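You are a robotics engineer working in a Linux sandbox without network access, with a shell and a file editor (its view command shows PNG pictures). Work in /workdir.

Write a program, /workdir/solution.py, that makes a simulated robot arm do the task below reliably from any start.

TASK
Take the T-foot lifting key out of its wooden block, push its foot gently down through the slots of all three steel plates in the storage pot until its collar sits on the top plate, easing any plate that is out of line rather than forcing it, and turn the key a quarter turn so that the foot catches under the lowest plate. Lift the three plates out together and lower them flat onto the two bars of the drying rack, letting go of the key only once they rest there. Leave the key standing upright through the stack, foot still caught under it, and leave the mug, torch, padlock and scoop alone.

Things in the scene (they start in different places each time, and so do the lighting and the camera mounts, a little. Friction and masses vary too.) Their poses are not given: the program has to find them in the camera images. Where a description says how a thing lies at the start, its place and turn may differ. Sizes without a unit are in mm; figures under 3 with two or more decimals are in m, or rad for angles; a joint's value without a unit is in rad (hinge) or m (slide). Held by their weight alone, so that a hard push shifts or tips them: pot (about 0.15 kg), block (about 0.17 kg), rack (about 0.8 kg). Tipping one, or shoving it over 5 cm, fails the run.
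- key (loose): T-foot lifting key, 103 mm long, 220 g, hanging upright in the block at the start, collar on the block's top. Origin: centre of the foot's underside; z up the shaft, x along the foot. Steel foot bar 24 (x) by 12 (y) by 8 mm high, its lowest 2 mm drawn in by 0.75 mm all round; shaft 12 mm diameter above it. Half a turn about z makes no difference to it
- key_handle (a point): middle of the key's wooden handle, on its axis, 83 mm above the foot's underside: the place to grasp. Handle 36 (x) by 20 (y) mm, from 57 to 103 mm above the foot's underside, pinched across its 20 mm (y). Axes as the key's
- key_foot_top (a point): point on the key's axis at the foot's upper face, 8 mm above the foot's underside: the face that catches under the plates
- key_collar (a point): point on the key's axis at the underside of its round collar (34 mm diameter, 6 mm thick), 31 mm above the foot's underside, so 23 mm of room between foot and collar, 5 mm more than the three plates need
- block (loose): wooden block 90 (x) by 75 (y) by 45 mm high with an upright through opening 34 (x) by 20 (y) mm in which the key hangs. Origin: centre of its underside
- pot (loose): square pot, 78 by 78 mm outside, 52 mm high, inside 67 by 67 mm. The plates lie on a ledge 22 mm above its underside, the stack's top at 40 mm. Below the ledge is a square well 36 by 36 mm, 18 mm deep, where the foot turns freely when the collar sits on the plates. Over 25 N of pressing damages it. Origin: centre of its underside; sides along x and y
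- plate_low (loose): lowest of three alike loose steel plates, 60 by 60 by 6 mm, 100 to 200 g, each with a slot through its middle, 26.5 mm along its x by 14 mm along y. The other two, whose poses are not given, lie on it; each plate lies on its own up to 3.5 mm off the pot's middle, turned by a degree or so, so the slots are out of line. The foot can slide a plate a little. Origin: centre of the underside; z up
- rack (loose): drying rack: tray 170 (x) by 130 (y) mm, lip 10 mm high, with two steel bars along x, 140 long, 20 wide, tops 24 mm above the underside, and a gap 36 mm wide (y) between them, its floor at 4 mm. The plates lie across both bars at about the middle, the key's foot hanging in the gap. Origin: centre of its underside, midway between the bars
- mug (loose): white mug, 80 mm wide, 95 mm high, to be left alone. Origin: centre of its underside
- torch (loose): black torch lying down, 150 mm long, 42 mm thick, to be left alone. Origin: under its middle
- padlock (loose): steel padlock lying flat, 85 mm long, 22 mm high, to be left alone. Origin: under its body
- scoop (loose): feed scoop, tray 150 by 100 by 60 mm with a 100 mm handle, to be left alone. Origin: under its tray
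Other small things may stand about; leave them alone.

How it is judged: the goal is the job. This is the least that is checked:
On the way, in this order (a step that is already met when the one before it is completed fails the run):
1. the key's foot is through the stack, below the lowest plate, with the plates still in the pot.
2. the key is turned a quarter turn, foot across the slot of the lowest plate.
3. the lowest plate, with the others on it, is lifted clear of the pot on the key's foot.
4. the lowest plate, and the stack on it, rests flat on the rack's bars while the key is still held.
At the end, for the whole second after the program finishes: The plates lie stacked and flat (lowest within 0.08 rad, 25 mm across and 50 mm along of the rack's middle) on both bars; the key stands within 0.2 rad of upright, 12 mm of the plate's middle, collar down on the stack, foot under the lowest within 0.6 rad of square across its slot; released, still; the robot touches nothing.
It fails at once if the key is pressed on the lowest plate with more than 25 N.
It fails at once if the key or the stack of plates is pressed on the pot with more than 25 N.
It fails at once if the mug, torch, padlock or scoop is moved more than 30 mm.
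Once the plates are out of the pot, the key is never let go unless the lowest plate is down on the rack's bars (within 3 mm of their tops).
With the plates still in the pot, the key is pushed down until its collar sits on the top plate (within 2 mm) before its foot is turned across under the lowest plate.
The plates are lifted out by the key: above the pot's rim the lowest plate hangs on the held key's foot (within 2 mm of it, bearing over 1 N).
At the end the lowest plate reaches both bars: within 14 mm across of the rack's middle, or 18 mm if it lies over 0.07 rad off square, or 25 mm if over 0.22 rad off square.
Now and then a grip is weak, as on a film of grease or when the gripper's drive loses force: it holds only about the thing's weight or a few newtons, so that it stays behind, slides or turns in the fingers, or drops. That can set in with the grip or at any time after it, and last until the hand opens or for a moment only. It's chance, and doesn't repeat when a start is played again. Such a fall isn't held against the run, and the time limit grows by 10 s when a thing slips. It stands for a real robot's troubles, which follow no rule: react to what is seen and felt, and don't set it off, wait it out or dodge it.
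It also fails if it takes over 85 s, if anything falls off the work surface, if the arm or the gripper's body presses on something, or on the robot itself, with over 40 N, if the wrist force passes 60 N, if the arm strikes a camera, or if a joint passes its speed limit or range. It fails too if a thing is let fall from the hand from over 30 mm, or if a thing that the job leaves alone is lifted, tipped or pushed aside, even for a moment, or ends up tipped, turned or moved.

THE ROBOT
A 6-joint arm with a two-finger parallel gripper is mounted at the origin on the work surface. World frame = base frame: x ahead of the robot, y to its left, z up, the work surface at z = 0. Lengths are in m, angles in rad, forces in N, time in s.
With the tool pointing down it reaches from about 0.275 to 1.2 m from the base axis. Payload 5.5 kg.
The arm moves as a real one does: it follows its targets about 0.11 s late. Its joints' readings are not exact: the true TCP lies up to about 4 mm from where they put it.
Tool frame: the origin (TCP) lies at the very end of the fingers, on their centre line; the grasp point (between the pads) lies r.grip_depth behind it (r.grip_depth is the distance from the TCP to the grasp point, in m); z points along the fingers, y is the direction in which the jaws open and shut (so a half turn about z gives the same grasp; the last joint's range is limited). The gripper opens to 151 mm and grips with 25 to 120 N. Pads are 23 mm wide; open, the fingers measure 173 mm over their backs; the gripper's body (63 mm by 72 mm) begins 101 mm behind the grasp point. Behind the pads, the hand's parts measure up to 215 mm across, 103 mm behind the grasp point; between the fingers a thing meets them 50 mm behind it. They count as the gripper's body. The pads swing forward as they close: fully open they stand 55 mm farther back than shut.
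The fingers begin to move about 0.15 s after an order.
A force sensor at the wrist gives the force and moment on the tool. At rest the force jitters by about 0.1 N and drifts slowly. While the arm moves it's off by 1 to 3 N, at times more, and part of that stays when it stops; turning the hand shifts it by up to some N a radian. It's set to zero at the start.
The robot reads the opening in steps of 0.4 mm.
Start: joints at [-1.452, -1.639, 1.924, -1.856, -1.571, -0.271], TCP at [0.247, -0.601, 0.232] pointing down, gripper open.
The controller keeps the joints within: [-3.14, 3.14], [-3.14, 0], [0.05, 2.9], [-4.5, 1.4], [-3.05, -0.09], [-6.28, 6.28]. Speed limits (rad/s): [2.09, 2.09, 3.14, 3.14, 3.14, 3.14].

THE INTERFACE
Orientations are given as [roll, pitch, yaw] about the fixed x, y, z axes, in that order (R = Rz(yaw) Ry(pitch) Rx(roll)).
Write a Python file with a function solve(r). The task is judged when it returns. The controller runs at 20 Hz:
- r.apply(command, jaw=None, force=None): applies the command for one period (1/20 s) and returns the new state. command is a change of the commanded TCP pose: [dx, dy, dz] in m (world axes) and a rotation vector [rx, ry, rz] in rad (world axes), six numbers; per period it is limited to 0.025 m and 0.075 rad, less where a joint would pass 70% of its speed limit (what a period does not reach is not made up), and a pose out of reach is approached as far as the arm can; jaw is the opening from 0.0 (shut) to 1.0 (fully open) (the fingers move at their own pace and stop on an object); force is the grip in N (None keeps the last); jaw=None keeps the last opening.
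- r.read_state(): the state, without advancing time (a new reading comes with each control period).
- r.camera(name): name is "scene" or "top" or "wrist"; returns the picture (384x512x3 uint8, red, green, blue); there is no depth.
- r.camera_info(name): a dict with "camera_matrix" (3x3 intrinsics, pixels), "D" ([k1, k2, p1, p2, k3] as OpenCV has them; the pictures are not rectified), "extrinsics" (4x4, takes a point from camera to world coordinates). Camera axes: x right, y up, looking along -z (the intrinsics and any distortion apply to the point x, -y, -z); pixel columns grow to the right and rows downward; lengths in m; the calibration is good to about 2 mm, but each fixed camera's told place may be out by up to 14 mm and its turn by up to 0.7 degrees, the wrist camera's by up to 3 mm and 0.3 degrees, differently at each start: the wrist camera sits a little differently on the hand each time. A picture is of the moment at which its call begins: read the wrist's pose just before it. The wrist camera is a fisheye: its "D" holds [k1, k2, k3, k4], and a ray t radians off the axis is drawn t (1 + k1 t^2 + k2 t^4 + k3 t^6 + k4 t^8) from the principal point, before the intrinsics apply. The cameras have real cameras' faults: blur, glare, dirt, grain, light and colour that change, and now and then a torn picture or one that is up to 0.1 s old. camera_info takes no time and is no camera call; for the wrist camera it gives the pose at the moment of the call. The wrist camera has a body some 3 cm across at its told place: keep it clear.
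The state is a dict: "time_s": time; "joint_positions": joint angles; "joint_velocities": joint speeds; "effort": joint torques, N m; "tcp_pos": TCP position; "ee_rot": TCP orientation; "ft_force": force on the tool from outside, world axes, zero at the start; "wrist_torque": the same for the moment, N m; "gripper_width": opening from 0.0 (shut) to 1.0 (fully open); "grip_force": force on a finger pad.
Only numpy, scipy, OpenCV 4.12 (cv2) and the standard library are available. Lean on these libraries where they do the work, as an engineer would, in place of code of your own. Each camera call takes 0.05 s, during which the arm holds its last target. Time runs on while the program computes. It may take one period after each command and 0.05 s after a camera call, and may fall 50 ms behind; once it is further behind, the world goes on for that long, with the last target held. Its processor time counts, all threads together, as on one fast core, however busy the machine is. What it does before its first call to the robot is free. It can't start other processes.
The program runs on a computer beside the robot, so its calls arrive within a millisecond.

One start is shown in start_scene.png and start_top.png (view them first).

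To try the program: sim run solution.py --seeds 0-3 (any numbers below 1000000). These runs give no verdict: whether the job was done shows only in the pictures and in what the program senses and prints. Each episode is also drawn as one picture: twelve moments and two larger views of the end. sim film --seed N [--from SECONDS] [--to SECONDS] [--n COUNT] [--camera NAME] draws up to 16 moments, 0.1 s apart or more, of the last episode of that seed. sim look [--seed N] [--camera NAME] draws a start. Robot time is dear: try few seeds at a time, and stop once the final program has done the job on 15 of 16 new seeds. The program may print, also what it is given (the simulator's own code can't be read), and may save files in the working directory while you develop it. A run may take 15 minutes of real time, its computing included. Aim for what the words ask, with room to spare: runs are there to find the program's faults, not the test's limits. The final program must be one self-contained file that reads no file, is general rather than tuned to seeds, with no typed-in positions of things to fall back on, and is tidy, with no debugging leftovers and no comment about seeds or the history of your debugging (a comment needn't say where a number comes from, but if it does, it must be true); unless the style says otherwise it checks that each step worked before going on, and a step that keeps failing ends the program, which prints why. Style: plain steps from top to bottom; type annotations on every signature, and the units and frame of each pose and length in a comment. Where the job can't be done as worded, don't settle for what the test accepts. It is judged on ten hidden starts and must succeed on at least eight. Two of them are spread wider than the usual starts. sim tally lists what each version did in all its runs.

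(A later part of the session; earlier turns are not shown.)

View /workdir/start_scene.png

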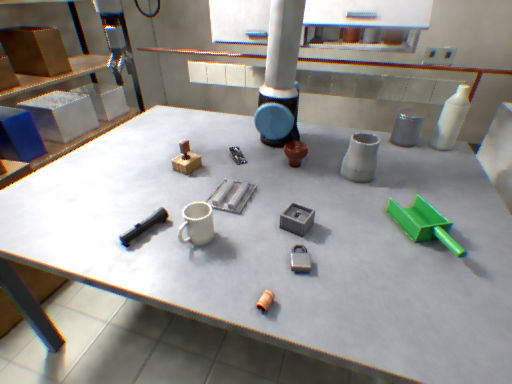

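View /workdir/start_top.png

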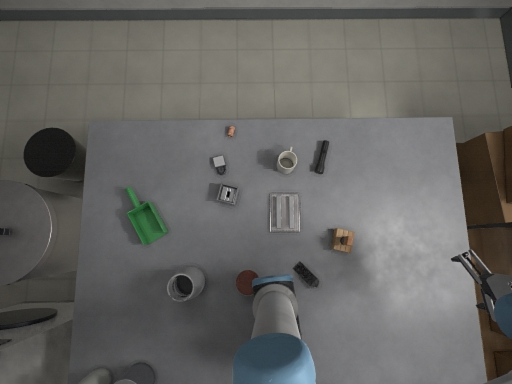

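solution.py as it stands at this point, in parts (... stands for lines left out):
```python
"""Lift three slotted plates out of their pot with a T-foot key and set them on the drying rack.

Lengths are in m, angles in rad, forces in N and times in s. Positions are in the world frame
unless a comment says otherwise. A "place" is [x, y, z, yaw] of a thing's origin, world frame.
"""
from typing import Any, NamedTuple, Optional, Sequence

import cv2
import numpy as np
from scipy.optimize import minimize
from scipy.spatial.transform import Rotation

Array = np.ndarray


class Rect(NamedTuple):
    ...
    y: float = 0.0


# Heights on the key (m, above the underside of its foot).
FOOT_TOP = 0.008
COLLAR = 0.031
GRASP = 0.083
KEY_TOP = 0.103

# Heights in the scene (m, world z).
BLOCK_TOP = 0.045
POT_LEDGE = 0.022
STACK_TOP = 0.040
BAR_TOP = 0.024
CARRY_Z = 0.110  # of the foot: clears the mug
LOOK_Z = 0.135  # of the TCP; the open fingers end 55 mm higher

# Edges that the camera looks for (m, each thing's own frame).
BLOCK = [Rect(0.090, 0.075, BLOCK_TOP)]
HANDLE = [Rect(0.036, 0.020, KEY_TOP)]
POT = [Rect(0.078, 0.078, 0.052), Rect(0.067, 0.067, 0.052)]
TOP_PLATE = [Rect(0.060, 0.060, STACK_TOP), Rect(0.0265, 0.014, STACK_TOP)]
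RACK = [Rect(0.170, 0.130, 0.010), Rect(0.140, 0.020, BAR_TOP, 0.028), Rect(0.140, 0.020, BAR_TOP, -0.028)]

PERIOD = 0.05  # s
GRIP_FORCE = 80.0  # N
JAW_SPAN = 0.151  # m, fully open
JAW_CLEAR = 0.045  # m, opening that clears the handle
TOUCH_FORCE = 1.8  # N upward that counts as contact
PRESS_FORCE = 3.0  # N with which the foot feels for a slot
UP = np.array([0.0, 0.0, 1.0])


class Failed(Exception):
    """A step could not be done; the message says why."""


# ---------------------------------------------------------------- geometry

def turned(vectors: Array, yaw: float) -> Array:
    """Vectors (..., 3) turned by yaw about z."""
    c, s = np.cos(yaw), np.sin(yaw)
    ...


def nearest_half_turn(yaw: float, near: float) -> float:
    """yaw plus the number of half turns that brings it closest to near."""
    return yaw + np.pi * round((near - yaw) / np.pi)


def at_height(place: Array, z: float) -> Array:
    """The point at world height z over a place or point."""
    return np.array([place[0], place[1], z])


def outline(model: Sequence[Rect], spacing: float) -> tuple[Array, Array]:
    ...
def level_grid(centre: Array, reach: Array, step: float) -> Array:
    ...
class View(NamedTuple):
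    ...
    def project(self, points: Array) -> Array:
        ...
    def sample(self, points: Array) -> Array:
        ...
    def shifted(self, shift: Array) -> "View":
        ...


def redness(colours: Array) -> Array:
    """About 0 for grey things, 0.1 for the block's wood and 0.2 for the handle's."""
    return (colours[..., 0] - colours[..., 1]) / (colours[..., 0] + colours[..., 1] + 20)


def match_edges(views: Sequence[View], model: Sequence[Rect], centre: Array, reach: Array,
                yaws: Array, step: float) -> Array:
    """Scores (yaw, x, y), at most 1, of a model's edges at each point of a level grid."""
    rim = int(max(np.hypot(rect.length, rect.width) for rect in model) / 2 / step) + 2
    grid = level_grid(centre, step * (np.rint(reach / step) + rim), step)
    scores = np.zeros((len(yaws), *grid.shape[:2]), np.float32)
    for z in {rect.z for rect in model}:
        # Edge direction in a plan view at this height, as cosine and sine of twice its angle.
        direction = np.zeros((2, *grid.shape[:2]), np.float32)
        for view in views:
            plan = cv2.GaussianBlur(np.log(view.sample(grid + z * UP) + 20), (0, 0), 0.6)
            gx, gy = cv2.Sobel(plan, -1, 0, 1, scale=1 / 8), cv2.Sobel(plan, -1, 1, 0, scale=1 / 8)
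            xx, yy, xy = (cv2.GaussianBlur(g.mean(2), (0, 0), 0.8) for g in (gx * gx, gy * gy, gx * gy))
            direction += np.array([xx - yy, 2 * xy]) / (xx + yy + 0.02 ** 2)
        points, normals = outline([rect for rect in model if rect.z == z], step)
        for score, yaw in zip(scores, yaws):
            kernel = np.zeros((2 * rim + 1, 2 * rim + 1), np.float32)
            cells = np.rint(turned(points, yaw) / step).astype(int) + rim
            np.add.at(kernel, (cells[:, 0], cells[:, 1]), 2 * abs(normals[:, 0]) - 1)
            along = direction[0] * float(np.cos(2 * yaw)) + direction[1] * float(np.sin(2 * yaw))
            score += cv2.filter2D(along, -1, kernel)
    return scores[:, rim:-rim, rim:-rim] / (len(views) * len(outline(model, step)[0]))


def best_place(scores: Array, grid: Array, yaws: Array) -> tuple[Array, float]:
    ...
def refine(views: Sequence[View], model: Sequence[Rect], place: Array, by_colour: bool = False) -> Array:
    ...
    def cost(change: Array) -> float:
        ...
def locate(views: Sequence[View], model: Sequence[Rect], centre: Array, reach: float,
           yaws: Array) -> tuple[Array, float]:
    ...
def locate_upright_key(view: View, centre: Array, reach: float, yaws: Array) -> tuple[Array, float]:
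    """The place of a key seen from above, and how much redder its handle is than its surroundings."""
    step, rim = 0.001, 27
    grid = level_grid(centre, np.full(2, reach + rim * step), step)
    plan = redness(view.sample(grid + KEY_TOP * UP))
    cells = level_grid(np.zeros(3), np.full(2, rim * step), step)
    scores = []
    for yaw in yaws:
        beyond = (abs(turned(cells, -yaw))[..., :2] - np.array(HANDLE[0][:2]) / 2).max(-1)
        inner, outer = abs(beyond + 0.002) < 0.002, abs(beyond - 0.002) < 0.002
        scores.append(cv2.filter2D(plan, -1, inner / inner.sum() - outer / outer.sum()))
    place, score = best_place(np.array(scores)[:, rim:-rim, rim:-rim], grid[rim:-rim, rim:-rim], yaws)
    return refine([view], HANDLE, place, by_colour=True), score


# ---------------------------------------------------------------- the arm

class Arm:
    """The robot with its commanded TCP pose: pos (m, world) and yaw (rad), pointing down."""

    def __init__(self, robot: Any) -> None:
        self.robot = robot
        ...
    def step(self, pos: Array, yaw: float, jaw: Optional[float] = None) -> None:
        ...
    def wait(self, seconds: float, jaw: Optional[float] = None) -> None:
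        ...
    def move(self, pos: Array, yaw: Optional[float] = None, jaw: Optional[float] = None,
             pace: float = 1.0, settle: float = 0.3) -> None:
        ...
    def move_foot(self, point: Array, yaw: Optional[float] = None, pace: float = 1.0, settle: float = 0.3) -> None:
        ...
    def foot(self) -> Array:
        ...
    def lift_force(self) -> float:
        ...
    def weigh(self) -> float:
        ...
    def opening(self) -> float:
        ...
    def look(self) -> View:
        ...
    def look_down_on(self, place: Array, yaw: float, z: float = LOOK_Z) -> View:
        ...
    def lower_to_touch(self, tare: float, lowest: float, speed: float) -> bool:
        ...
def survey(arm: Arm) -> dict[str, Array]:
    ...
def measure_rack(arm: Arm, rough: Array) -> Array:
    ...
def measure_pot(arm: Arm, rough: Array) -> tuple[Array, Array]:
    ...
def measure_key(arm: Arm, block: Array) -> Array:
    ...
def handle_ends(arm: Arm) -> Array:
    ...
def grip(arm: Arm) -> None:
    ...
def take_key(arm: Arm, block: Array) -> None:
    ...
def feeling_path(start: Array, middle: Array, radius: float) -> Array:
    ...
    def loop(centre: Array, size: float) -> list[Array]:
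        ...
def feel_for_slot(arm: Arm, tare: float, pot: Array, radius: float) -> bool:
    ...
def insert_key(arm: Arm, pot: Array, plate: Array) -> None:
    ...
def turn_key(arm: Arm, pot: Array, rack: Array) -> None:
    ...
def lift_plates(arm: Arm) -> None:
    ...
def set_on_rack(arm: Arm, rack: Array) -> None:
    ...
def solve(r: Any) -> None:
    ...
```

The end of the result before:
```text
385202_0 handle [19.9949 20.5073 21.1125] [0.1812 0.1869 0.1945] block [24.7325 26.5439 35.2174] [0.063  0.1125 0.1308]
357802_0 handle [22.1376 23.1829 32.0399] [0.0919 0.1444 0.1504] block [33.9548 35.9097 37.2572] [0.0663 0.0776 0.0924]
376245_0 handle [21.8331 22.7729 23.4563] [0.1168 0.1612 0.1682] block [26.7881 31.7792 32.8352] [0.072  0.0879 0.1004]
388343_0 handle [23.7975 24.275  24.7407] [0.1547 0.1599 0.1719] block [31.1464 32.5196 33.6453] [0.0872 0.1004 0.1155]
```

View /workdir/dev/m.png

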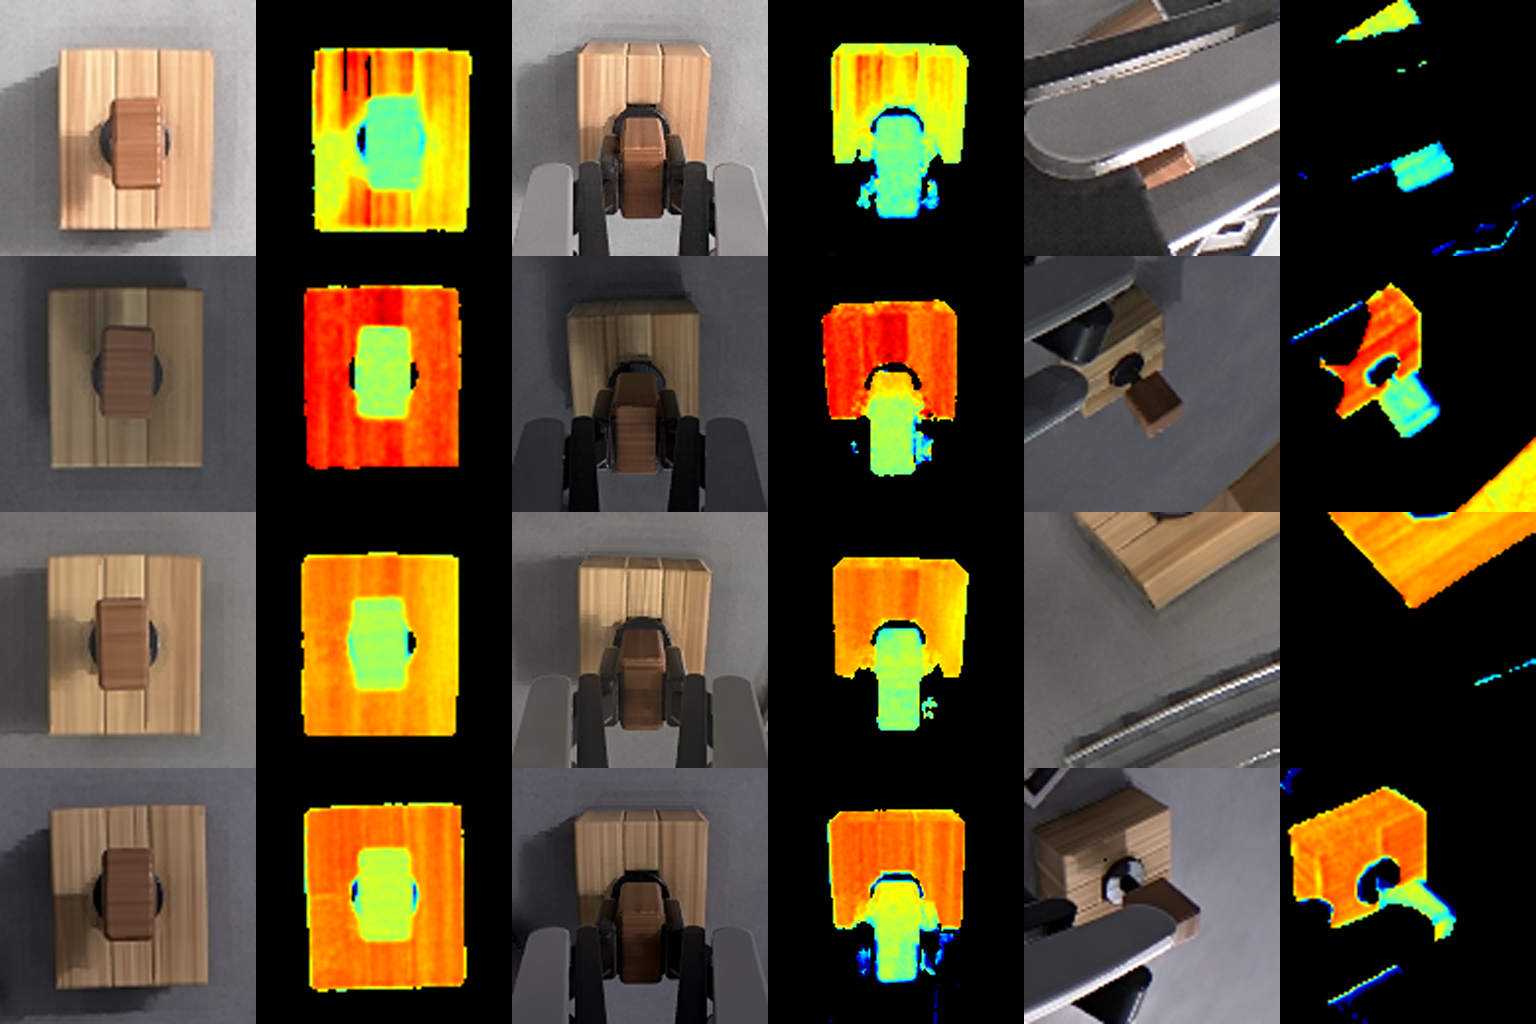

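```bash
cd /workdir; cp solution.py dev/v1.py; python3 - <<'E'
s=open('solution.py').read()
head=s[:s.index('# ---------------------------------------------------------------- the arm')]
head=head.replace('from scipy.optimize import minimize','from scipy.optimize import least_squares, minimize')
head=head.replace('''unless a comment says otherwise. A "place" is [x, y, z, yaw] of a thing's origin, world frame.
''','''unless a comment says otherwise. A "place" is [x, y, z, yaw] of a thing's origin, world frame.
The "hand frame" is the tool frame turned over about its x, so that z runs from the TCP to the wrist;
"angles" are its [roll, pitch, yaw] in the world frame.
''')
head=head.replace('''KEY_TOP = 0.103
''','''KEY_TOP = 0.103
HANDLE_MIDDLE = 0.080
HANDLE_SIZE = np.array([0.036, 0.020, 0.046])  # m, along the key's axes
''').replace('POT_LEDGE = 0.022\n','')
head=head.replace('''JAW_CLEAR = 0.045  # m, opening that clears the handle
''','''JAW_ROOM = 0.028  # m by which the jaws open wider than the handle
SLIP_LIMIT = 0.004  # m that the key may seem to have slid in the fingers
KEY_WEIGHT = 2.2  # N
STACK_WEIGHTS = (2.9, 5.9)  # N, least and most
''')
head=head.replace('''    """A step could not be done; the message says why."""
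''','''    """A step cannot be done; the message says why."""


class Setback(Exception):
    """A step went wrong in a way that a fresh grip on the key may cure."""
''')
head=head.replace('''def at_height(''','''def level(yaw: float) -> Array:
    """Angles of the hand pointing straight down."""
    return np.array([0.0, 0.0, yaw])


def attitude(angles: Array) -> Rotation:
    """The rotation from the hand frame to the world frame."""
    return Rotation.from_euler("xyz", angles)


def at_height(''')
head=head.replace('''def match_edges(''','''def hue(colours: Array) -> Array:
    """Hue (rad), rising from red to yellow."""
    red, green, blue = np.moveaxis(colours, -1, 0)
    return np.arctan2(np.sqrt(3) * (green - blue), 2 * red - green - blue)


def is_handle(colours: Array, hue_limit: float) -> Array:
    """1 where the colour is the handle's, whose hue lies below hue_limit and the block's above it."""
    return ((redness(colours) > 0.06) & (abs(hue(colours) - hue_limit + 0.12) < 0.12)).astype(np.uint8)


def match_edges(''')
head=head.replace("np.array(HANDLE[0][:2]) / 2","HANDLE_SIZE[:2] / 2")
body='''def handle_silhouette(view: View, near: Array, reach: float, hue_limit: float) -> Optional[Array]:
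    """The outline (n, 3) of the handle-like patch closest to near, cast on the level plane through near."""
    step = 0.001
    grid = level_grid(near, np.full(2, reach), step)
    mask = is_handle(cv2.GaussianBlur(view.sample(grid), (0, 0), 1.0), hue_limit)
    for operation in (cv2.MORPH_CLOSE, cv2.MORPH_OPEN):
        size = 3 if operation == cv2.MORPH_CLOSE else 7
        mask = cv2.morphologyEx(mask, operation, cv2.getStructuringElement(cv2.MORPH_ELLIPSE, (size, size)))
    contours = cv2.findContours(mask, cv2.RETR_EXTERNAL, cv2.CHAIN_APPROX_NONE)[0]
    patches = [grid[c[:, 0, 1], c[:, 0, 0]] for c in contours if 4e-4 < cv2.contourArea(c) * step ** 2 < 4e-3]
    return min(patches, key=lambda patch: np.linalg.norm(patch.mean(0) - near), default=None)


def fit_key(views: Sequence[View], silhouettes: Sequence[Array]) -> tuple[Array, Rotation, float]:
    """Origin and attitude of the key whose handle casts these silhouettes, and the mean misfit (m)."""
    rounding, plane = 0.002, silhouettes[0][0, 2]
    corners = (np.array(list(np.ndindex(2, 2, 2))) - 0.5) * (HANDLE_SIZE - 2 * rounding)
    bearings = np.linspace(0, 2 * np.pi, 24, endpoint=False)
    directions = np.array([np.cos(bearings), np.sin(bearings), 0 * bearings])
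    extents = np.array([(silhouette @ directions).max(0) for silhouette in silhouettes])
    eyes = np.array([view.pose[:3, 3] for view in views])[:, None]

    def misfit(guess: Array) -> Array:
        rays = Rotation.from_rotvec(guess[3:]).apply(corners) + guess[:3] - eyes
        cast = eyes + rays * (plane - eyes[..., 2:]) / rays[..., 2:]
        return ((cast @ directions).max(1) + rounding - extents).ravel()

    starts = [attitude([roll, pitch, yaw]).as_rotvec()
              for roll, pitch in ((0, 0), (1.5, 0), (0, 1.5)) for yaw in np.arange(4) * np.pi / 4]
    fits = [least_squares(misfit, [*silhouettes[0].mean(0), *start], x_scale=[0.02] * 3 + [1.0] * 3,
                          loss="soft_l1", f_scale=0.0005, ftol=1e-3, max_nfev=40) for start in starts]
    best = min(fits, key=lambda fit: fit.cost)
    middle, rotation = best.x[:3], Rotation.from_rotvec(best.x[3:])

    def collar_evidence(trial: Rotation) -> float:
        """How much there is to be seen where the collar would be."""
        patch = level_grid(middle + trial.apply(UP) * (COLLAR - HANDLE_MIDDLE), np.full(2, 0.012), 0.002)
        return sum(np.log(view.sample(patch).mean(-1) + 10).std() for view in views)

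    ways = [way for way in (rotation, rotation * attitude([np.pi, 0, 0])) if way.apply(UP)[2] > -0.6]
    rotation = max(ways, key=collar_evidence)
    return middle - HANDLE_MIDDLE * rotation.apply(UP), rotation, float(abs(best.fun).mean())


# ---------------------------------------------------------------- the arm

class Arm:
    """The robot, its commanded pose, and what is known of the key in its hand."""

    def __init__(self, robot: Any) -> None:
        self.robot = robot
        self.state = robot.read_state()
        self.pos = np.array(self.state["tcp_pos"], float)  # commanded TCP, m, world
        self.angles = level(self.state["ee_rot"][2])  # commanded
        camera = np.array(robot.camera_info("wrist")["extrinsics"], float)
        self.camera_mount = np.eye(4)  # camera to hand frame, m
        self.camera_mount[:3, :3] = turned(camera[:3, :3].T, -self.yaw).T
        self.camera_mount[:3, 3] = turned(camera[:3, 3] - self.pos, -self.yaw)
        self.holding = False
        self.foot_offset = np.zeros(3)  # the held key's origin, m, hand frame
        self.key_turn = 0.0  # rad, yaw of the upright key less that of the hand
        self.gripped_edge: Optional[float] = None  # handle_edge() when the key was gripped
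        self.empty_force = 0.0  # N, lift_force() with nothing in the hand
        self.hue_limit = 0.0  # rad, hue between the handle's and the block's

    @property
    def yaw(self) -> float:
        return float(self.angles[2])

    def foot(self) -> Array:
        """Commanded world position of the held key's origin."""
        return self.pos + attitude(self.angles).apply(self.foot_offset)

    def opening(self) -> float:
        """Gap between the pads (m)."""
        return float(self.state["gripper_width"]) * JAW_SPAN

    def lift_force(self) -> float:
        """Upward force on the tool, as last read."""
        return float(self.state["ft_force"][2])

    def step(self, pos: Array, angles: Optional[Array] = None, jaw: Optional[float] = None) -> None:
        """Command a TCP pose and an opening (m) for one period; None keeps the last."""
        angles = self.angles if angles is None else angles
        command = [*(pos - self.pos), *(attitude(angles) * attitude(self.angles).inv()).as_rotvec()]
        self.state = self.robot.apply(command, None if jaw is None else jaw / JAW_SPAN, GRIP_FORCE)
        self.pos, self.angles = pos, angles
        if self.holding and self.opening() < 0.010:
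            self.holding = False
            raise Setback("the key has slipped out of the fingers")

    def wait(self, seconds: float, jaw: Optional[float] = None) -> None:
        for _ in range(round(seconds / PERIOD)):
            self.step(self.pos, jaw=jaw)

    def move(self, goal: Array, angles: Optional[Array] = None, jaw: Optional[float] = None,
             pace: float = 1.0, settle: float = 0.3) -> None:
        """Move the held key's origin, or else the TCP, straight to goal at a share of the usual speed."""
        tip = self.foot_offset if self.holding else np.zeros(3)
        angles = self.angles if angles is None else angles
        for _ in range(3):
            start, start_angles = self.pos + attitude(self.angles).apply(tip), self.angles
            distance, turn = np.linalg.norm(goal - start), angles - start_angles
            swing = np.arctan2(goal[1], goal[0]) - np.arctan2(start[1], start[0])  # of the base joint
            seconds = max(distance / 0.28, np.sqrt(distance / 0.3), np.linalg.norm(turn * [1.8, 1.8, 1]) / 0.9,
                          abs(swing) / 0.7, abs(turn[2] - swing) / 1.2, PERIOD) / pace
            for phase in np.linspace(0, np.pi, int(np.ceil(seconds / PERIOD)) + 1)[1:]:
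                share = (1 - np.cos(phase)) / 2
                now = start_angles + share * turn
                self.step(start + share * (goal - start) - attitude(now).apply(tip), now, jaw)
            self.wait(settle)
            if settle == 0 or self.has_arrived():
                return
        raise Failed("the arm cannot reach the pose it needs")

    def has_arrived(self) -> bool:
        """Whether the arm is at the commanded pose; if it fell short, its actual pose is taken over."""
        pos = np.array(self.state["tcp_pos"], float)
        angles = (attitude(self.state["ee_rot"]) * attitude([np.pi, 0, 0])).as_euler("xyz")
        lag = (self.angles - angles + np.pi) % (2 * np.pi) - np.pi
        if np.linalg.norm(self.pos - pos) < 0.003 and abs(lag).max() < 0.015:
            return True
        print("DBG short", self.pos - pos, lag)
        self.pos, self.angles = pos, self.angles - lag
        return False

    def lower_to_touch(self, tare: float, lowest: float, speed: float) -> bool:
        """Go down until something is touched; False if the key's origin gets to world z = lowest first."""
        while self.lift_force() - tare < TOUCH_FORCE:
            if self.foot()[2] <= lowest:
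                return False
            self.step(self.pos - speed * PERIOD * UP)
        return True

    def weigh(self) -> float:
        """Upward force on the tool, averaged at rest."""
        readings = []
        for _ in range(4):
            self.wait(PERIOD)
            readings.append(self.lift_force())
        return float(np.mean(readings))

    def look(self) -> View:
        """The median of three wrist pictures, which drops grain and tears, balanced to a grey table."""
        a, b, c = (self.robot.camera("wrist") for _ in range(3))
        image = np.clip(a, np.minimum(b, c), np.maximum(b, c)).astype(np.float32)
        grey = np.median(image[:200:6, ::6], axis=(0, 1)) + 1
        hand = np.eye(4)
        hand[:3, :3], hand[:3, 3] = attitude(self.angles).as_matrix(), self.pos
        info = self.robot.camera_info("wrist")
        return View(image * (grey.mean() / grey), np.array(info["camera_matrix"]), np.array(info["D"]),
                    hand @ self.camera_mount)

    def look_down_on(self, place: Array, yaw: float, z: float = LOOK_Z) -> View:
        """Open the hand, bring the camera over a place or point with the TCP at world height z, and look."""
        pos = at_height(place[:3] - turned(self.camera_mount[:3, 3], yaw), z)
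        pos[:2] *= max(1.0, LEAST_REACH / np.linalg.norm(pos[:2]))
        self.move(pos, level(yaw), jaw=JAW_SPAN, settle=0.4)
        return self.look()


# ---------------------------------------------------------------- finding things

def survey(arm: Arm) -> dict[str, Array]:
    """Rough places of the block, pot and rack, seen from high above the table."""
    centre, reach, step = np.array([0.55, 0.0, 0.0]), np.array([0.25, 0.50]), 0.003
    grid = level_grid(centre, reach, step)
    wanted = {"block": (BLOCK, np.pi, 0.5), "pot": (POT, np.pi / 2, 0.72), "rack": (RACK, np.pi, 0.6)}
    places = {}
    for viewpoint in ([0.53, 0.0, 0.0], [0.58, 0.2, 0.0], [0.58, -0.2, 0.0]):
        view = arm.look_down_on(np.array(viewpoint), 0.0, z=0.33)
        red = redness(view.sample(grid + BLOCK_TOP * UP))
        wooden = cv2.blur((red > np.median(red) + 0.04).astype(np.float32), (21, 21))
        for name in wanted.keys() - places.keys():
            model, symmetry, least_score = wanted[name]
            yaws = np.arange(-symmetry / 2, symmetry / 2, 0.08)
            scores = match_edges([view], model, centre, reach, yaws, step)
            place, score = best_place(scores * (wooden if name == "block" else wooden < 0.7), grid, yaws)
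            print("DBG survey", name, place, score)
            if score > least_score:
                places[name] = place
        if len(places) == len(wanted):
            return places
    raise Failed("cannot see the " + " or the ".join(wanted.keys() - places.keys()))


def measure(arm: Arm, name: str, model: Sequence[Rect], rough: Array) -> Array:
    """The place of the rack or the block, seen from close above."""
    for yaw, reach in ((np.clip(arm.yaw, -0.8, 0.8), 0.015), (0.0, 0.03), (1.2, 0.03)):
        view = arm.look_down_on(rough, yaw)
        yaws = rough[3] + np.arange(-8 * reach, 8 * reach, 0.03)
        place, score = locate([view], model, at_height(rough, 0.0), reach, yaws)
        print("DBG", name, place, score)
        if score > 0.6:
            return place
    raise Failed(f"cannot make out the {name} from close by")


def measure_pot(arm: Arm, rough: Array) -> tuple[Array, Array]:
    """Places of the pot and its top plate. The two views, half a turn apart, also calibrate the camera."""
    spread = np.linspace(-0.12, 0.12, 9)
    yaws = rough[3] + np.concatenate([spread, spread + np.pi / 2])
    for first, second in ((-np.pi / 2, np.pi / 2), (1.0, 1.0 - np.pi)):
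        views = [arm.look_down_on(rough, yaw) for yaw in (first, second)]
        (a, score_a), (b, score_b) = (locate([view], TOP_PLATE, at_height(rough, 0.0), 0.018, yaws) for view in views)
        shift = at_height((b - a) / 2, 0.0)
        print("DBG plate", a, b, score_a, score_b)
        if min(score_a, score_b) > 0.6 and abs(a[3] - b[3]) < 0.05 and np.linalg.norm(shift) < 0.007:
            arm.camera_mount[:3, 3] += turned(shift, -first)
            plate = (a + b) / 2
            views = [views[0].shifted(shift), views[1].shifted(-shift)]
            pot, score = locate(views, POT, plate[:3], 0.004, plate[3] + spread / 2)
            print("DBG pot", pot, score, "plate off", turned((plate - pot)[:3], -plate[3]), shift)
            return pot, plate
    raise Failed("two views of the top plate do not agree")


def measure_key(arm: Arm, block: Array) -> Array:
    """The place of the key hanging in its block. Also learns to tell the two woods apart."""
    foot = at_height(block, BLOCK_TOP - COLLAR)
    for turn in (0.0, 0.8):
        view = arm.look_down_on(block, block[3] + turn)
        key, score = locate_upright_key(view, foot, 0.018, block[3] + np.linspace(-0.45, 0.45, 19))
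        print("DBG key", key, score)
        if score > 0.025:
            handle = level_grid(at_height(key, foot[2] + KEY_TOP), np.full(2, 0.007), 0.001)
            wood = turned(outline([Rect(0.075, 0.055, BLOCK_TOP)], 0.002)[0], block[3]) + at_height(key, 0.0)
            arm.hue_limit = float(np.mean([np.median(hue(view.sample(p))) for p in (handle, wood[None])]))
            return np.array([*key[:2], foot[2], key[3]])
    raise Failed("cannot see the key in its block")


def find_loose_key(arm: Arm) -> tuple[Array, Rotation]:
    """Origin and attitude of the key, however it stands or lies near where it was last held."""
    near, yaw = at_height(arm.foot(), 0.05), arm.yaw
    arm.move(at_height(arm.pos, max(arm.pos[2], 0.17)), jaw=0.06, settle=0.0)
    for _ in range(3):
        patch = handle_silhouette(arm.look_down_on(near, yaw, z=0.24), near, 0.22, arm.hue_limit)
        if patch is not None:
            spot = patch.mean(0)
            offsets = turned([[-0.04, 0.12, 0.0], [0.10, 0.0, 0.0], [-0.04, -0.12, 0.0]], yaw)
            views = [arm.look_down_on(spot + offset, yaw) for offset in offsets]
            patches = [handle_silhouette(view, spot, 0.09, arm.hue_limit) for view in views]
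            seen = [(view, patch) for view, patch in zip(views, patches) if patch is not None]
            if len(seen) >= 2:
                origin, rotation, misfit = fit_key(*zip(*seen))
                print("DBG loose", round(arm.state["time_s"], 2), origin, rotation.as_euler("xyz"), misfit, len(seen))
                if misfit < 0.0015:
                    return origin, rotation
        yaw -= np.copysign(1.2, yaw)
    raise Failed("cannot find the key after it slipped")


# ---------------------------------------------------------------- holding the key

def handle_edge(arm: Arm) -> Optional[float]:
    """Hand-frame x (m) at which the held handle's far top edge is seen, at the height its top should have."""
    strip = level_grid((KEY_TOP - GRASP + arm.robot.grip_depth) * UP, np.array([0.045, 0.004]), 0.00025)
    colours = arm.look()._replace(pose=arm.camera_mount).sample(strip).mean(1)
    inside = is_handle(colours, arm.hue_limit)
    ahead = np.convolve(inside, np.ones(40) / 40)[39:]
    edges = np.flatnonzero(inside * ahead > 0.7)
    return float(strip[edges[0], 0, 0]) if len(edges) else None


def key_slip(arm: Arm) -> float:
    """How far the key is seen to have slid down in the fingers since it was gripped (m)."""
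    edge = handle_edge(arm)
    print("DBG edge", round(arm.state["time_s"], 2), edge and round(edge * 1e3, 1), arm.gripped_edge and round(arm.gripped_edge * 1e3, 1), round(arm.state["grip_force"], 1), round(arm.lift_force(), 1))
    if edge is None or arm.gripped_edge is None:
        return 0.0
    eye = arm.camera_mount[:3, 3]
    depth = eye[2] - (KEY_TOP - GRASP + arm.robot.grip_depth)
    return depth * (edge - arm.gripped_edge) / (eye[0] - edge)


def grip_is_firm(arm: Arm) -> bool:
    return abs(key_slip(arm)) < SLIP_LIMIT and arm.state["grip_force"] > GRIP_FORCE / 4


def grasp(arm: Arm, origin: Array, rotation: Rotation, angles: Array, width: float) -> None:
    """Come down with the hand at these angles on a key with this pose, and pinch its handle."""
    along = attitude(angles).apply(UP)
    tcp = origin + GRASP * rotation.apply(UP) - arm.robot.grip_depth * along
    if rotation.apply(UP)[2] < 0.5:  # keep the fingertips off whatever the handle lies on
        tcp = origin + (HANDLE_MIDDLE - 0.008) * rotation.apply(UP)
        tcp[2] = max(tcp[2], 0.013)
    arm.foot_offset = attitude(angles).inv().apply(origin - tcp)
    back = tcp + 0.056 * along
    arm.move(at_height(back, max(back[2], LOOK_Z)), angles, jaw=width + JAW_ROOM, settle=0.0)
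    arm.move(back, settle=0.0)
    arm.move(tcp + 0.006 * UP)
    arm.empty_force = arm.weigh()
    if arm.lower_to_touch(arm.empty_force, origin[2], speed=0.015):
        arm.move(arm.pos + 0.004 * UP)
    arm.foot_offset = attitude(angles).inv().apply(origin - arm.pos)
    arm.wait(0.6, jaw=0.0)
    print("DBG grasp", round(arm.state["time_s"], 2), arm.pos, angles, arm.opening(), arm.state["ft_force"])
    if abs(arm.opening() - width) > 0.005:
        let_go(arm)
        raise Setback("the fingers did not close squarely on the handle")
    arm.holding = True
    arm.gripped_edge = handle_edge(arm)


def let_go(arm: Arm) -> None:
    """Open the fingers and draw them back off the handle."""
    arm.holding = False
    arm.wait(0.5, jaw=max(arm.opening(), HANDLE_SIZE[1]) + JAW_ROOM)
    arm.move(arm.pos + 0.065 * attitude(arm.angles).apply(UP), settle=0.0)


def pick_up_loose_key(arm: Arm) -> None:
    """Find the key, grasp it as nearly along its shaft as the hand can, and stand it up on its foot."""
    origin, rotation = find_loose_key(arm)
    flat = abs(rotation.apply([0, 1, 0])[2]) > 0.75  # on its broad side: pinch the narrow sides
    arm.key_turn = np.pi / 2 * flat
    choices = [(rotation * attitude(level(turn - arm.key_turn))).as_euler("ZXY") for turn in (0.0, np.pi)]
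    if abs(choices[0][2]) > 0.5:  # keep the camera on the upper side
        yaw, roll, pitch = min(choices, key=lambda choice: choice[2])
    else:
        yaw, roll, pitch = min(choices, key=lambda choice: abs(choice[0] - arm.yaw))
    for limit in (0.8, 0.65, 0.5):
        hand = Rotation.from_euler("ZXY", [yaw, roll, np.clip(pitch, -limit, limit)])
        wrist = origin + GRASP * rotation.apply(UP) + 0.35 * hand.apply(UP)
        if np.linalg.norm(wrist[:2]) > LEAST_REACH:
            break
    grasp(arm, origin, rotation, hand.as_euler("xyz"), HANDLE_SIZE[0 if flat else 1])
    if rotation.apply(UP)[2] < 0.5:
        arm.move(at_height(arm.foot(), CARRY_Z), pace=0.6, settle=0.0)
    arm.move(arm.foot() + 0.003 * UP, np.array([0.0, np.clip(pitch, -limit, limit) - pitch, yaw]), pace=0.9)


def test_lift(arm: Arm, least_weight: float) -> None:
    """Raise the key a little; unless it brings its load and stays firm, set it down and let go."""
    rest = arm.foot()
    arm.move(rest + 0.012 * UP, pace=0.35)
    load = arm.empty_force - arm.weigh()
    print("DBG load", load)
    if load < 0.7 * least_weight or not grip_is_firm(arm):
        arm.lower_to_touch(arm.empty_force - TOUCH_FORCE / 2, rest[2] - 0.004, speed=0.012)
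        let_go(arm)
        raise Setback("the key does not come up firmly with its load")


def carry_over(arm: Arm, place: Array, z: float, pace: float) -> None:
    """Carry the key over a place, its foot along the place's x, and bring the foot down to world height z."""
    pitch = arm.angles[1]
    yaw = nearest_half_turn(place[3] - arm.key_turn, arm.yaw)
    if abs(pitch) > 0.3:  # a slanted hand must lean away from the robot's base
        outward = np.arctan2(place[1], place[0])
        yaw = nearest_half_turn(yaw, outward + np.copysign(np.pi, arm.yaw - outward) * (pitch < 0))
    arm.move(at_height(arm.foot(), CARRY_Z), pace=pace, settle=0.0)
    arm.move(at_height(place, CARRY_Z), np.array([0.0, pitch, yaw]), pace=pace, settle=0.0)
    slip = key_slip(arm)
    arm.move(at_height(place, z + slip * (slip > SLIP_LIMIT)), pace=pace)


# ---------------------------------------------------------------- feeling for an opening

def feeling_path(start: Array, place: Array, radius: float) -> Array:
    """World points, one a period, along which the foot feels for an opening near a place.

    The small loop about start frees a foot whose drawn-in tip is in the opening already. The wide
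    loop about the place's middle then passes wherever else the opening can be.
    """
    def loop(centre: Array, size: float) -> list[Array]:
        bearings = np.arctan2(-local[1], -local[0]) + np.linspace(0, 2 * np.pi, 25)
        return [centre, *(centre + size * np.column_stack([np.cos(bearings), np.sin(bearings)])), centre]

    local = turned(start - place[:3], -place[3])[:2]  # place's frame
    bound = radius + 0.0012  # any farther would shove the pot
    corners = np.array([local, *np.clip(loop(local, 0.0016) + loop(np.zeros(2), radius), -bound, bound)])
    along = np.r_[0.0, np.linalg.norm(np.diff(corners, axis=0), axis=1).cumsum()]
    stops = np.arange(0.0, along[-1], FEEL_SPEED * PERIOD)
    path = np.column_stack([*(np.interp(stops, along, axis) for axis in corners.T), 0 * stops])
    return turned(path, place[3]) + place[:3]


def feel_for_opening(arm: Arm, tare: float, place: Array, radius: float) -> bool:
    """Slide the foot about, pressing lightly, until it sinks; False if it never does."""
    sunk = arm.foot()[2] - 0.0012
    for point in feeling_path(arm.foot(), place, radius):
        give = np.clip(1.5e-5 * (arm.lift_force() - tare - PRESS_FORCE), -1e-4, 3e-4)
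        arm.step(arm.pos + at_height(point - arm.foot(), give))
        while arm.lift_force() - tare < PRESS_FORCE / 3 and arm.foot()[2] > sunk:
            arm.step(arm.pos - 0.0002 * UP)
        if arm.foot()[2] <= sunk:
            return True
    return False


def ease_down(arm: Arm, place: Array, top: float, radii: list[float], speed: float) -> None:
    """Lower the key through the openings at a place until its collar sits at world height top."""
    seated = top - COLLAR
    tare = arm.weigh()
    misses = 0
    for _ in range(12):
        touched = arm.lower_to_touch(tare, seated - 0.008, speed)
        print("DBG stall", round(arm.state["time_s"], 2), turned(arm.foot() - at_height(place, 0), -arm.yaw) * 1e3)
        if not touched:
            raise Setback("the collar meets nothing")
        if arm.foot()[2] - key_slip(arm) < seated + 0.008:
            return
        misses += not feel_for_opening(arm, tare, place, radii[misses])
        if misses == len(radii):
            break
    raise Setback("the foot finds no way down")


# ---------------------------------------------------------------- the steps of the job

def take_key(arm: Arm, block: Array) -> None:
    """Grasp the key in its block and check that it comes up."""
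    key = measure_key(arm, block)
    arm.key_turn = 0.0
    grasp(arm, key[:3], attitude(level(key[3])), level(key[3]), HANDLE_SIZE[1])
    test_lift(arm, KEY_WEIGHT)


def foot_is_in(arm: Arm, place: Array, top: float) -> bool:
    """Whether the held key's foot is at the middle of a place, below world height top."""
    return bool(np.linalg.norm(arm.foot()[:2] - place[:2]) < 0.014 and arm.foot()[2] < top)


def seat_key(arm: Arm, block: Array, pot: Array, plate: Array) -> Array:
    """Bring the key from the block down through the plates, collar on the top one. Returns the pot's place."""
    for attempt in range(ATTEMPTS):
        try:
            if attempt == 0:
                take_key(arm, block)
            else:
                stuck = arm.holding
                if not stuck:
                    pick_up_loose_key(arm)
                if stuck or not foot_is_in(arm, pot, STACK_TOP):
                    # Back in its block the key hangs upright for a true grip.
                    if not foot_is_in(arm, block, BLOCK_TOP - 0.01):
                        carry_over(arm, block, BLOCK_TOP + 0.008, pace=1.0)
                    ease_down(arm, block, BLOCK_TOP, [0.005, 0.009], speed=0.014)
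                    let_go(arm)
                    pot, plate = measure_pot(arm, pot)
                    take_key(arm, block)
            if not foot_is_in(arm, pot, STACK_TOP):
                carry_over(arm, plate, STACK_TOP + 0.006, pace=1.0)
            ease_down(arm, pot, STACK_TOP, [0.0032, 0.0046], speed=0.006)
            if grip_is_firm(arm):
                return pot
            let_go(arm)
            raise Setback("the key has slid in the fingers")
        except Setback as trouble:
            print(f"Setback at {arm.state['time_s']:.1f} s: {trouble}.")
    raise Failed("the key cannot be brought down through the plates")


def turn_key(arm: Arm, pot: Array, yaw: float) -> None:
    """Turn the hand to yaw, the collar just off the plates and the foot clear of the well's walls."""
    offset = np.clip(turned(arm.foot() - pot[:3], -pot[3]), -0.0025, 0.0025)  # pot's frame
    arm.move(arm.foot() + 0.0008 * UP, settle=0.0)
    arm.move(at_height(pot[:3] + turned(offset, pot[3]), arm.foot()[2]), pace=0.3, settle=0.0)
    arm.move(arm.foot(), np.array([*arm.angles[:2], yaw]), pace=0.8)
    arm.empty_force = arm.weigh() + KEY_WEIGHT


def set_on_rack(arm: Arm, rack: Array) -> None:
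    """Lower the stack onto the bars and the collar onto the stack, and only then let go."""
    landing = BAR_TOP - FOOT_TOP  # world z of the foot
    carry_over(arm, rack, landing + 0.008, pace=0.75)
    hanging = arm.weigh()
    arm.lower_to_touch(hanging + STACK_WEIGHTS[1], landing - 0.012, speed=0.007)
    print("DBG collar", arm.foot(), hanging, arm.lift_force())
    if arm.weigh() < arm.empty_force - KEY_WEIGHT - STACK_WEIGHTS[0] / 2:
        raise Failed("the plates do not come to rest on the bars")
    let_go(arm)


def move_plates(arm: Arm, pot: Array, rack: Array) -> None:
    """Catch the foot under the plates, lift them out of the pot and leave them on the rack."""
    across = arm.yaw + np.copysign(np.pi / 2, nearest_half_turn(rack[3], arm.yaw) - arm.yaw)
    for attempt in range(ATTEMPTS):
        try:
            if attempt > 0:
                pick_up_loose_key(arm)
            if foot_is_in(arm, pot, STACK_TOP - 0.02):
                turn_key(arm, pot, across if attempt == 0 else nearest_half_turn(across, arm.yaw))
            test_lift(arm, KEY_WEIGHT + STACK_WEIGHTS[0])
            set_on_rack(arm, rack)
            view = arm.look_down_on(rack, arm.yaw)
            key, score = locate_upright_key(view, at_height(rack, 0.011), 0.02, rack[3] + np.linspace(-0.3, 0.3, 9))
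            print("DBG final", turned((key - rack)[:3], -rack[3]), score)
            if score > 0.025 and np.linalg.norm(key[:2] - rack[:2]) < 0.012:
                return
            raise Setback("the key does not stand upright in the middle of the rack")
        except Setback as trouble:
            print(f"Setback at {arm.state['time_s']:.1f} s: {trouble}.")
    raise Failed("the plates cannot be brought to the rack")


def solve(r: Any) -> None:
    cv2.setNumThreads(1)
    arm = Arm(r)
    try:
        rough = survey(arm)
        pot, plate = measure_pot(arm, rough["pot"])
        rack = measure(arm, "rack", RACK, rough["rack"])
        block = measure(arm, "block", BLOCK, rough["block"])
        pot = seat_key(arm, block, pot, plate)
        move_plates(arm, pot, rack)
        print("Done: the plates lie on the rack with the key standing through them.")
    except Failed as reason:
        print(f"Stopped: {reason}.")
'''
head=head.replace('''PERIOD = 0.05  # s
''','''PERIOD = 0.05  # s
ATTEMPTS = 4
LEAST_REACH = 0.31  # m from the base axis
FEEL_SPEED = 0.009  # m/s
''')
body=body.replace("((np.clip(arm.yaw, -0.8, 0.8), 0.015), (0.0, 0.03), (1.2, 0.03))","((rough[3], 0.015), (rough[3] + 0.8, 0.03), (rough[3] - 0.8, 0.03))")
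open('solution.py','w').write(head+body)
E
cat > dev/inj.txt <<'E'

# test faults: the fingers are opened for a moment when a condition on the call stack is met
import sys
def stack():
    f=sys._getframe(); o={}
    while f: o[f.f_code.co_name]=f; f=f.f_back
    return o
def inject(s,c,jaw):
    if not hasattr(s,'n'):
        s.n=0; s.t=None; s.jaw=1.0
        key=int(abs(s.r.camera_info('top')['extrinsics'][0][3])*1e6); s.mode=PLAN.get(key,PLAN.get(0))
    if jaw is not None: s.jaw=jaw
    if s.t is None:
        st=stack()
        if all(k in st for k in s.mode[0]): s.n+=1
        if s.n>s.mode[1]: s.t=0; print('INJECT',s.mode,s.log[-1][2]['time_s'],s.log[-1][2]['tcp_pos'])
    if s.t is not None:
        s.t+=1
        if s.jaw>0: s.t=10**6
        if s.t<s.mode[2]: return c,s.mode[3]/151
    return c,s.jaw
E
mk(){ cat solution.py dev/rec.txt dev/inj.txt > dev/run.py; echo "PLAN=$1" >> dev/run.py; }
mk "{385202:(('seat_key','feel_for_opening'),40,10,24),357802:(('seat_key','carry_over'),20,8,24),376245:(('move_plates','carry_over'),32,8,24)}"
sim run dev/run.py --seeds 0-2 | grep -v survey
```

```text
seed 0: ran (48.27 s, 0.97 s of it while the program computed)
  peaks (forces smoothed over 0.04 s; joint_speed as a share of its limit): {'wrist_N': 9.48, 'joint_speed': 0.64}
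  printed:
    DBG plate [ 0.4115 -0.2215 -0.004   2.279 ] [ 0.4144 -0.2252 -0.0033  2.2871] 0.9295071363449097 0.9319285154342651
    DBG pot [ 0.4156 -0.2217 -0.0037  2.2762] 0.8186792135238647 plate off [0.0005 0.0031 0.0001] [ 0.0014 -0.0018  0.    ]
    DBG rack [ 0.5129  0.291  -0.0022 -0.5036] 0.8790507912635803
    DBG block [ 0.437  -0.0049 -0.0035 -0.1258] 0.875317394733429
    DBG key [ 0.4358 -0.0036  0.0042 -0.121 ] 0.07635234296321869
    DBG grasp 18.56 [ 0.4358 -0.0036  0.079 ] [ 0.     0.    -0.121] 0.017319940318302387 [-1.6206 -0.5327  6.2669]
    DBG load 2.2902684044625636
    DBG edge 19.81 -14.8 -15.0 79.9 -2.4
    DBG edge 21.41 -16.0 -15.0 79.9 -1.8
    DBG stall 24.91 [-0.4605 -3.1423 31.9   ]
    DBG edge 24.91 -16.0 -15.0 80.4 1.8
    DBG stall 26.51 [-1.9433 -3.7404 27.9842]
    DBG edge 26.51 -16.0 -15.0 80.6 2.6
    INJECT (('seat_key', 'feel_for_opening'), 40, 10, 24) 27.6583 [ 0.4115 -0.2236  0.0935]
    DBG stall 33.61 [ 0.1386 -3.1965  9.6006]
    DBG edge 33.61 -16.0 -15.0 81.1 4.5
    DBG edge 33.61 -16.0 -15.0 81.1 4.5
    DBG load 7.4136763555358955
    DBG edge 38.01 -15.8 -15.0 80.7 -6.8
    DBG edge 41.41 -15.0 -15.0 80.8 -6.9
    DBG collar [0.5129 0.291  0.0117] -6.537232969583328 4.702342959571536
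    DBG final [0.0004 0.0001 0.0054] 0.145661860704422
    Done: the plates lie on the rack with the key standing through them.
    rec 385202_1 t 46.9083
seed 1: ran (40.28 s, 1.12 s of it while the program computed)
  peaks (forces smoothed over 0.04 s; joint_speed as a share of its limit): {'wrist_N': 9.08, 'joint_speed': 0.63}
  printed:
    DBG plate [ 0.5886 -0.0091 -0.0044  0.2335] [ 0.5868 -0.012  -0.0041  0.2347] 0.9335193634033203 0.9285339117050171
    DBG pot [ 0.5866 -0.011  -0.0024  0.2469] 0.9055313467979431 plate off [ 0.0011  0.0002 -0.0018] [-0.0009 -0.0015  0.    ]
    DBG rack [ 0.3949  0.3027 -0.004   0.0256] 0.8937021493911743
    DBG block [ 0.4452 -0.1932 -0.0042 -0.2841] 0.9552887678146362
    DBG key [ 0.4461 -0.1938  0.0057 -0.3245] 0.055200494825839996
    DBG grasp 18.32 [ 0.4461 -0.1938  0.079 ] [ 0.      0.     -0.3245] 0.017319940318302387 [0.1259 0.7662 6.4712]
    DBG load 2.3719690361342627
    DBG edge 19.57 -16.2 -16.5 79.9 -2.2
    INJECT (('seat_key', 'carry_over'), 20, 8, 24) 20.725 [ 0.4932 -0.1335  0.1749]
    DBG edge 21.18 None -16.5 0.0 -0.8
    Setback at 21.4 s: the key has slipped out of the fingers.
    DBG loose 26.57 [ 0.5576  0.0898 -0.0466] [ 0.4997 -0.0507  0.5833] 0.0018192727068113053 3
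    DBG loose 32.63 [ 0.5589  0.0853 -0.0457] [0.4311 0.0381 0.4964] 0.0016911147198220202 3
    DBG loose 38.69 [ 0.5609  0.0909 -0.0467] [ 0.4894 -0.0282  0.4655] 0.0018253640626039096 3
    Stopped: cannot find the key after it slipped.
    rec 357802_1 t 38.9
seed 2: ran (64.08 s, 1.07 s of it while the program computed)
  peaks (forces smoothed over 0.04 s; joint_speed as a share of its limit): {'wrist_N': 8.49, 'joint_speed': 0.6}
  printed:
    DBG plate [ 0.4179  0.1441 -0.0037 -0.7863] [ 0.4232  0.1398 -0.0029 -0.7841] 0.9288323521614075 0.9449477195739746
    DBG pot [ 0.4191  0.1433 -0.0028 -0.774 ] 0.8115304112434387 plate off [ 0.0021  0.     -0.0005] [ 0.0026 -0.0021  0.    ]
    DBG rack [ 0.5162 -0.158  -0.0049 -0.3647] 0.8981431722640991
    DBG block [ 0.603  -0.0071 -0.0051 -0.1297] 0.9335159659385681
    DBG key [ 0.6033 -0.0066  0.006  -0.0975] 0.05608205497264862
    DBG grasp 17.43 [ 0.6033 -0.0066  0.079 ] [ 0.      0.     -0.0975] 0.01767340848806366 [-0.2997  0.4393  5.6999]
    DBG load 2.3400768897379893
    DBG edge 18.68 -15.5 -15.5 79.9 -2.3
    DBG edge 20.28 -14.8 -15.5 79.9 -2.7
    DBG stall 23.53 [ 2.0697  0.0425 33.4   ]
    DBG edge 23.53 -15.0 -15.5 80.7 2.5
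    DBG stall 25.43 [ 0.932   1.1637 31.519 ]
    DBG edge 25.43 -15.0 -15.5 80.3 0.4
    DBG stall 26.73 [ 0.932   1.1637 25.5105]
    DBG edge 26.73 -14.8 -15.5 80.3 0.5
    DBG stall 30.08 [ 0.1029 -0.1887  8.6608]
    DBG edge 30.08 -15.0 -15.5 80.8 3.6
    DBG edge 30.08 -15.2 -15.5 80.8 3.6
    DBG load 6.6458674168053715
    DBG edge 34.48 -15.8 -15.5 80.6 -6.3
    INJECT (('move_plates', 'carry_over'), 32, 8, 24) 36.2333 [0.4566 0.0267 0.1745]
    Setback at 36.8 s: the key has slipped out of the fingers.
    DBG loose 42.13 [ 0.5095 -0.0547  0.0005] [0.4492 0.0823 2.2644] 0.0018194874596155223 3
    DBG loose 48.18 [ 0.5038 -0.0502 -0.0004] [0.4588 0.0012 2.2526] 0.0012044647096909134 3
    DBG grasp 52.4 [ 0.5261 -0.032   0.0579] [0.4588 0.0012 2.2526] 0.01767340848806366 [-1.1421  1.3498  7.1989]
    DBG load 6.475892441936757
    DBG edge 55.0 -16.0 -15.8 80.2 -6.2
    DBG edge 56.8 -16.2 -15.8 80.2 -6.1
    DBG collar [ 0.5162 -0.158   0.0089] -5.974855285843397 3.2913710650091645
    DBG final [ 0.0014 -0.0002  0.012 ] 0.12901906669139862
    Done: the plates lie on the rack with the key standing through them.
    rec 376245_1 t 62.7
seed 0 drawn, picture: /workdir/pics/film_16_0.png
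seed 1 drawn, picture: /workdir/pics/film_16_1.png
seed 2 drawn, picture: /workdir/pics/film_16_2.png
3 run
```

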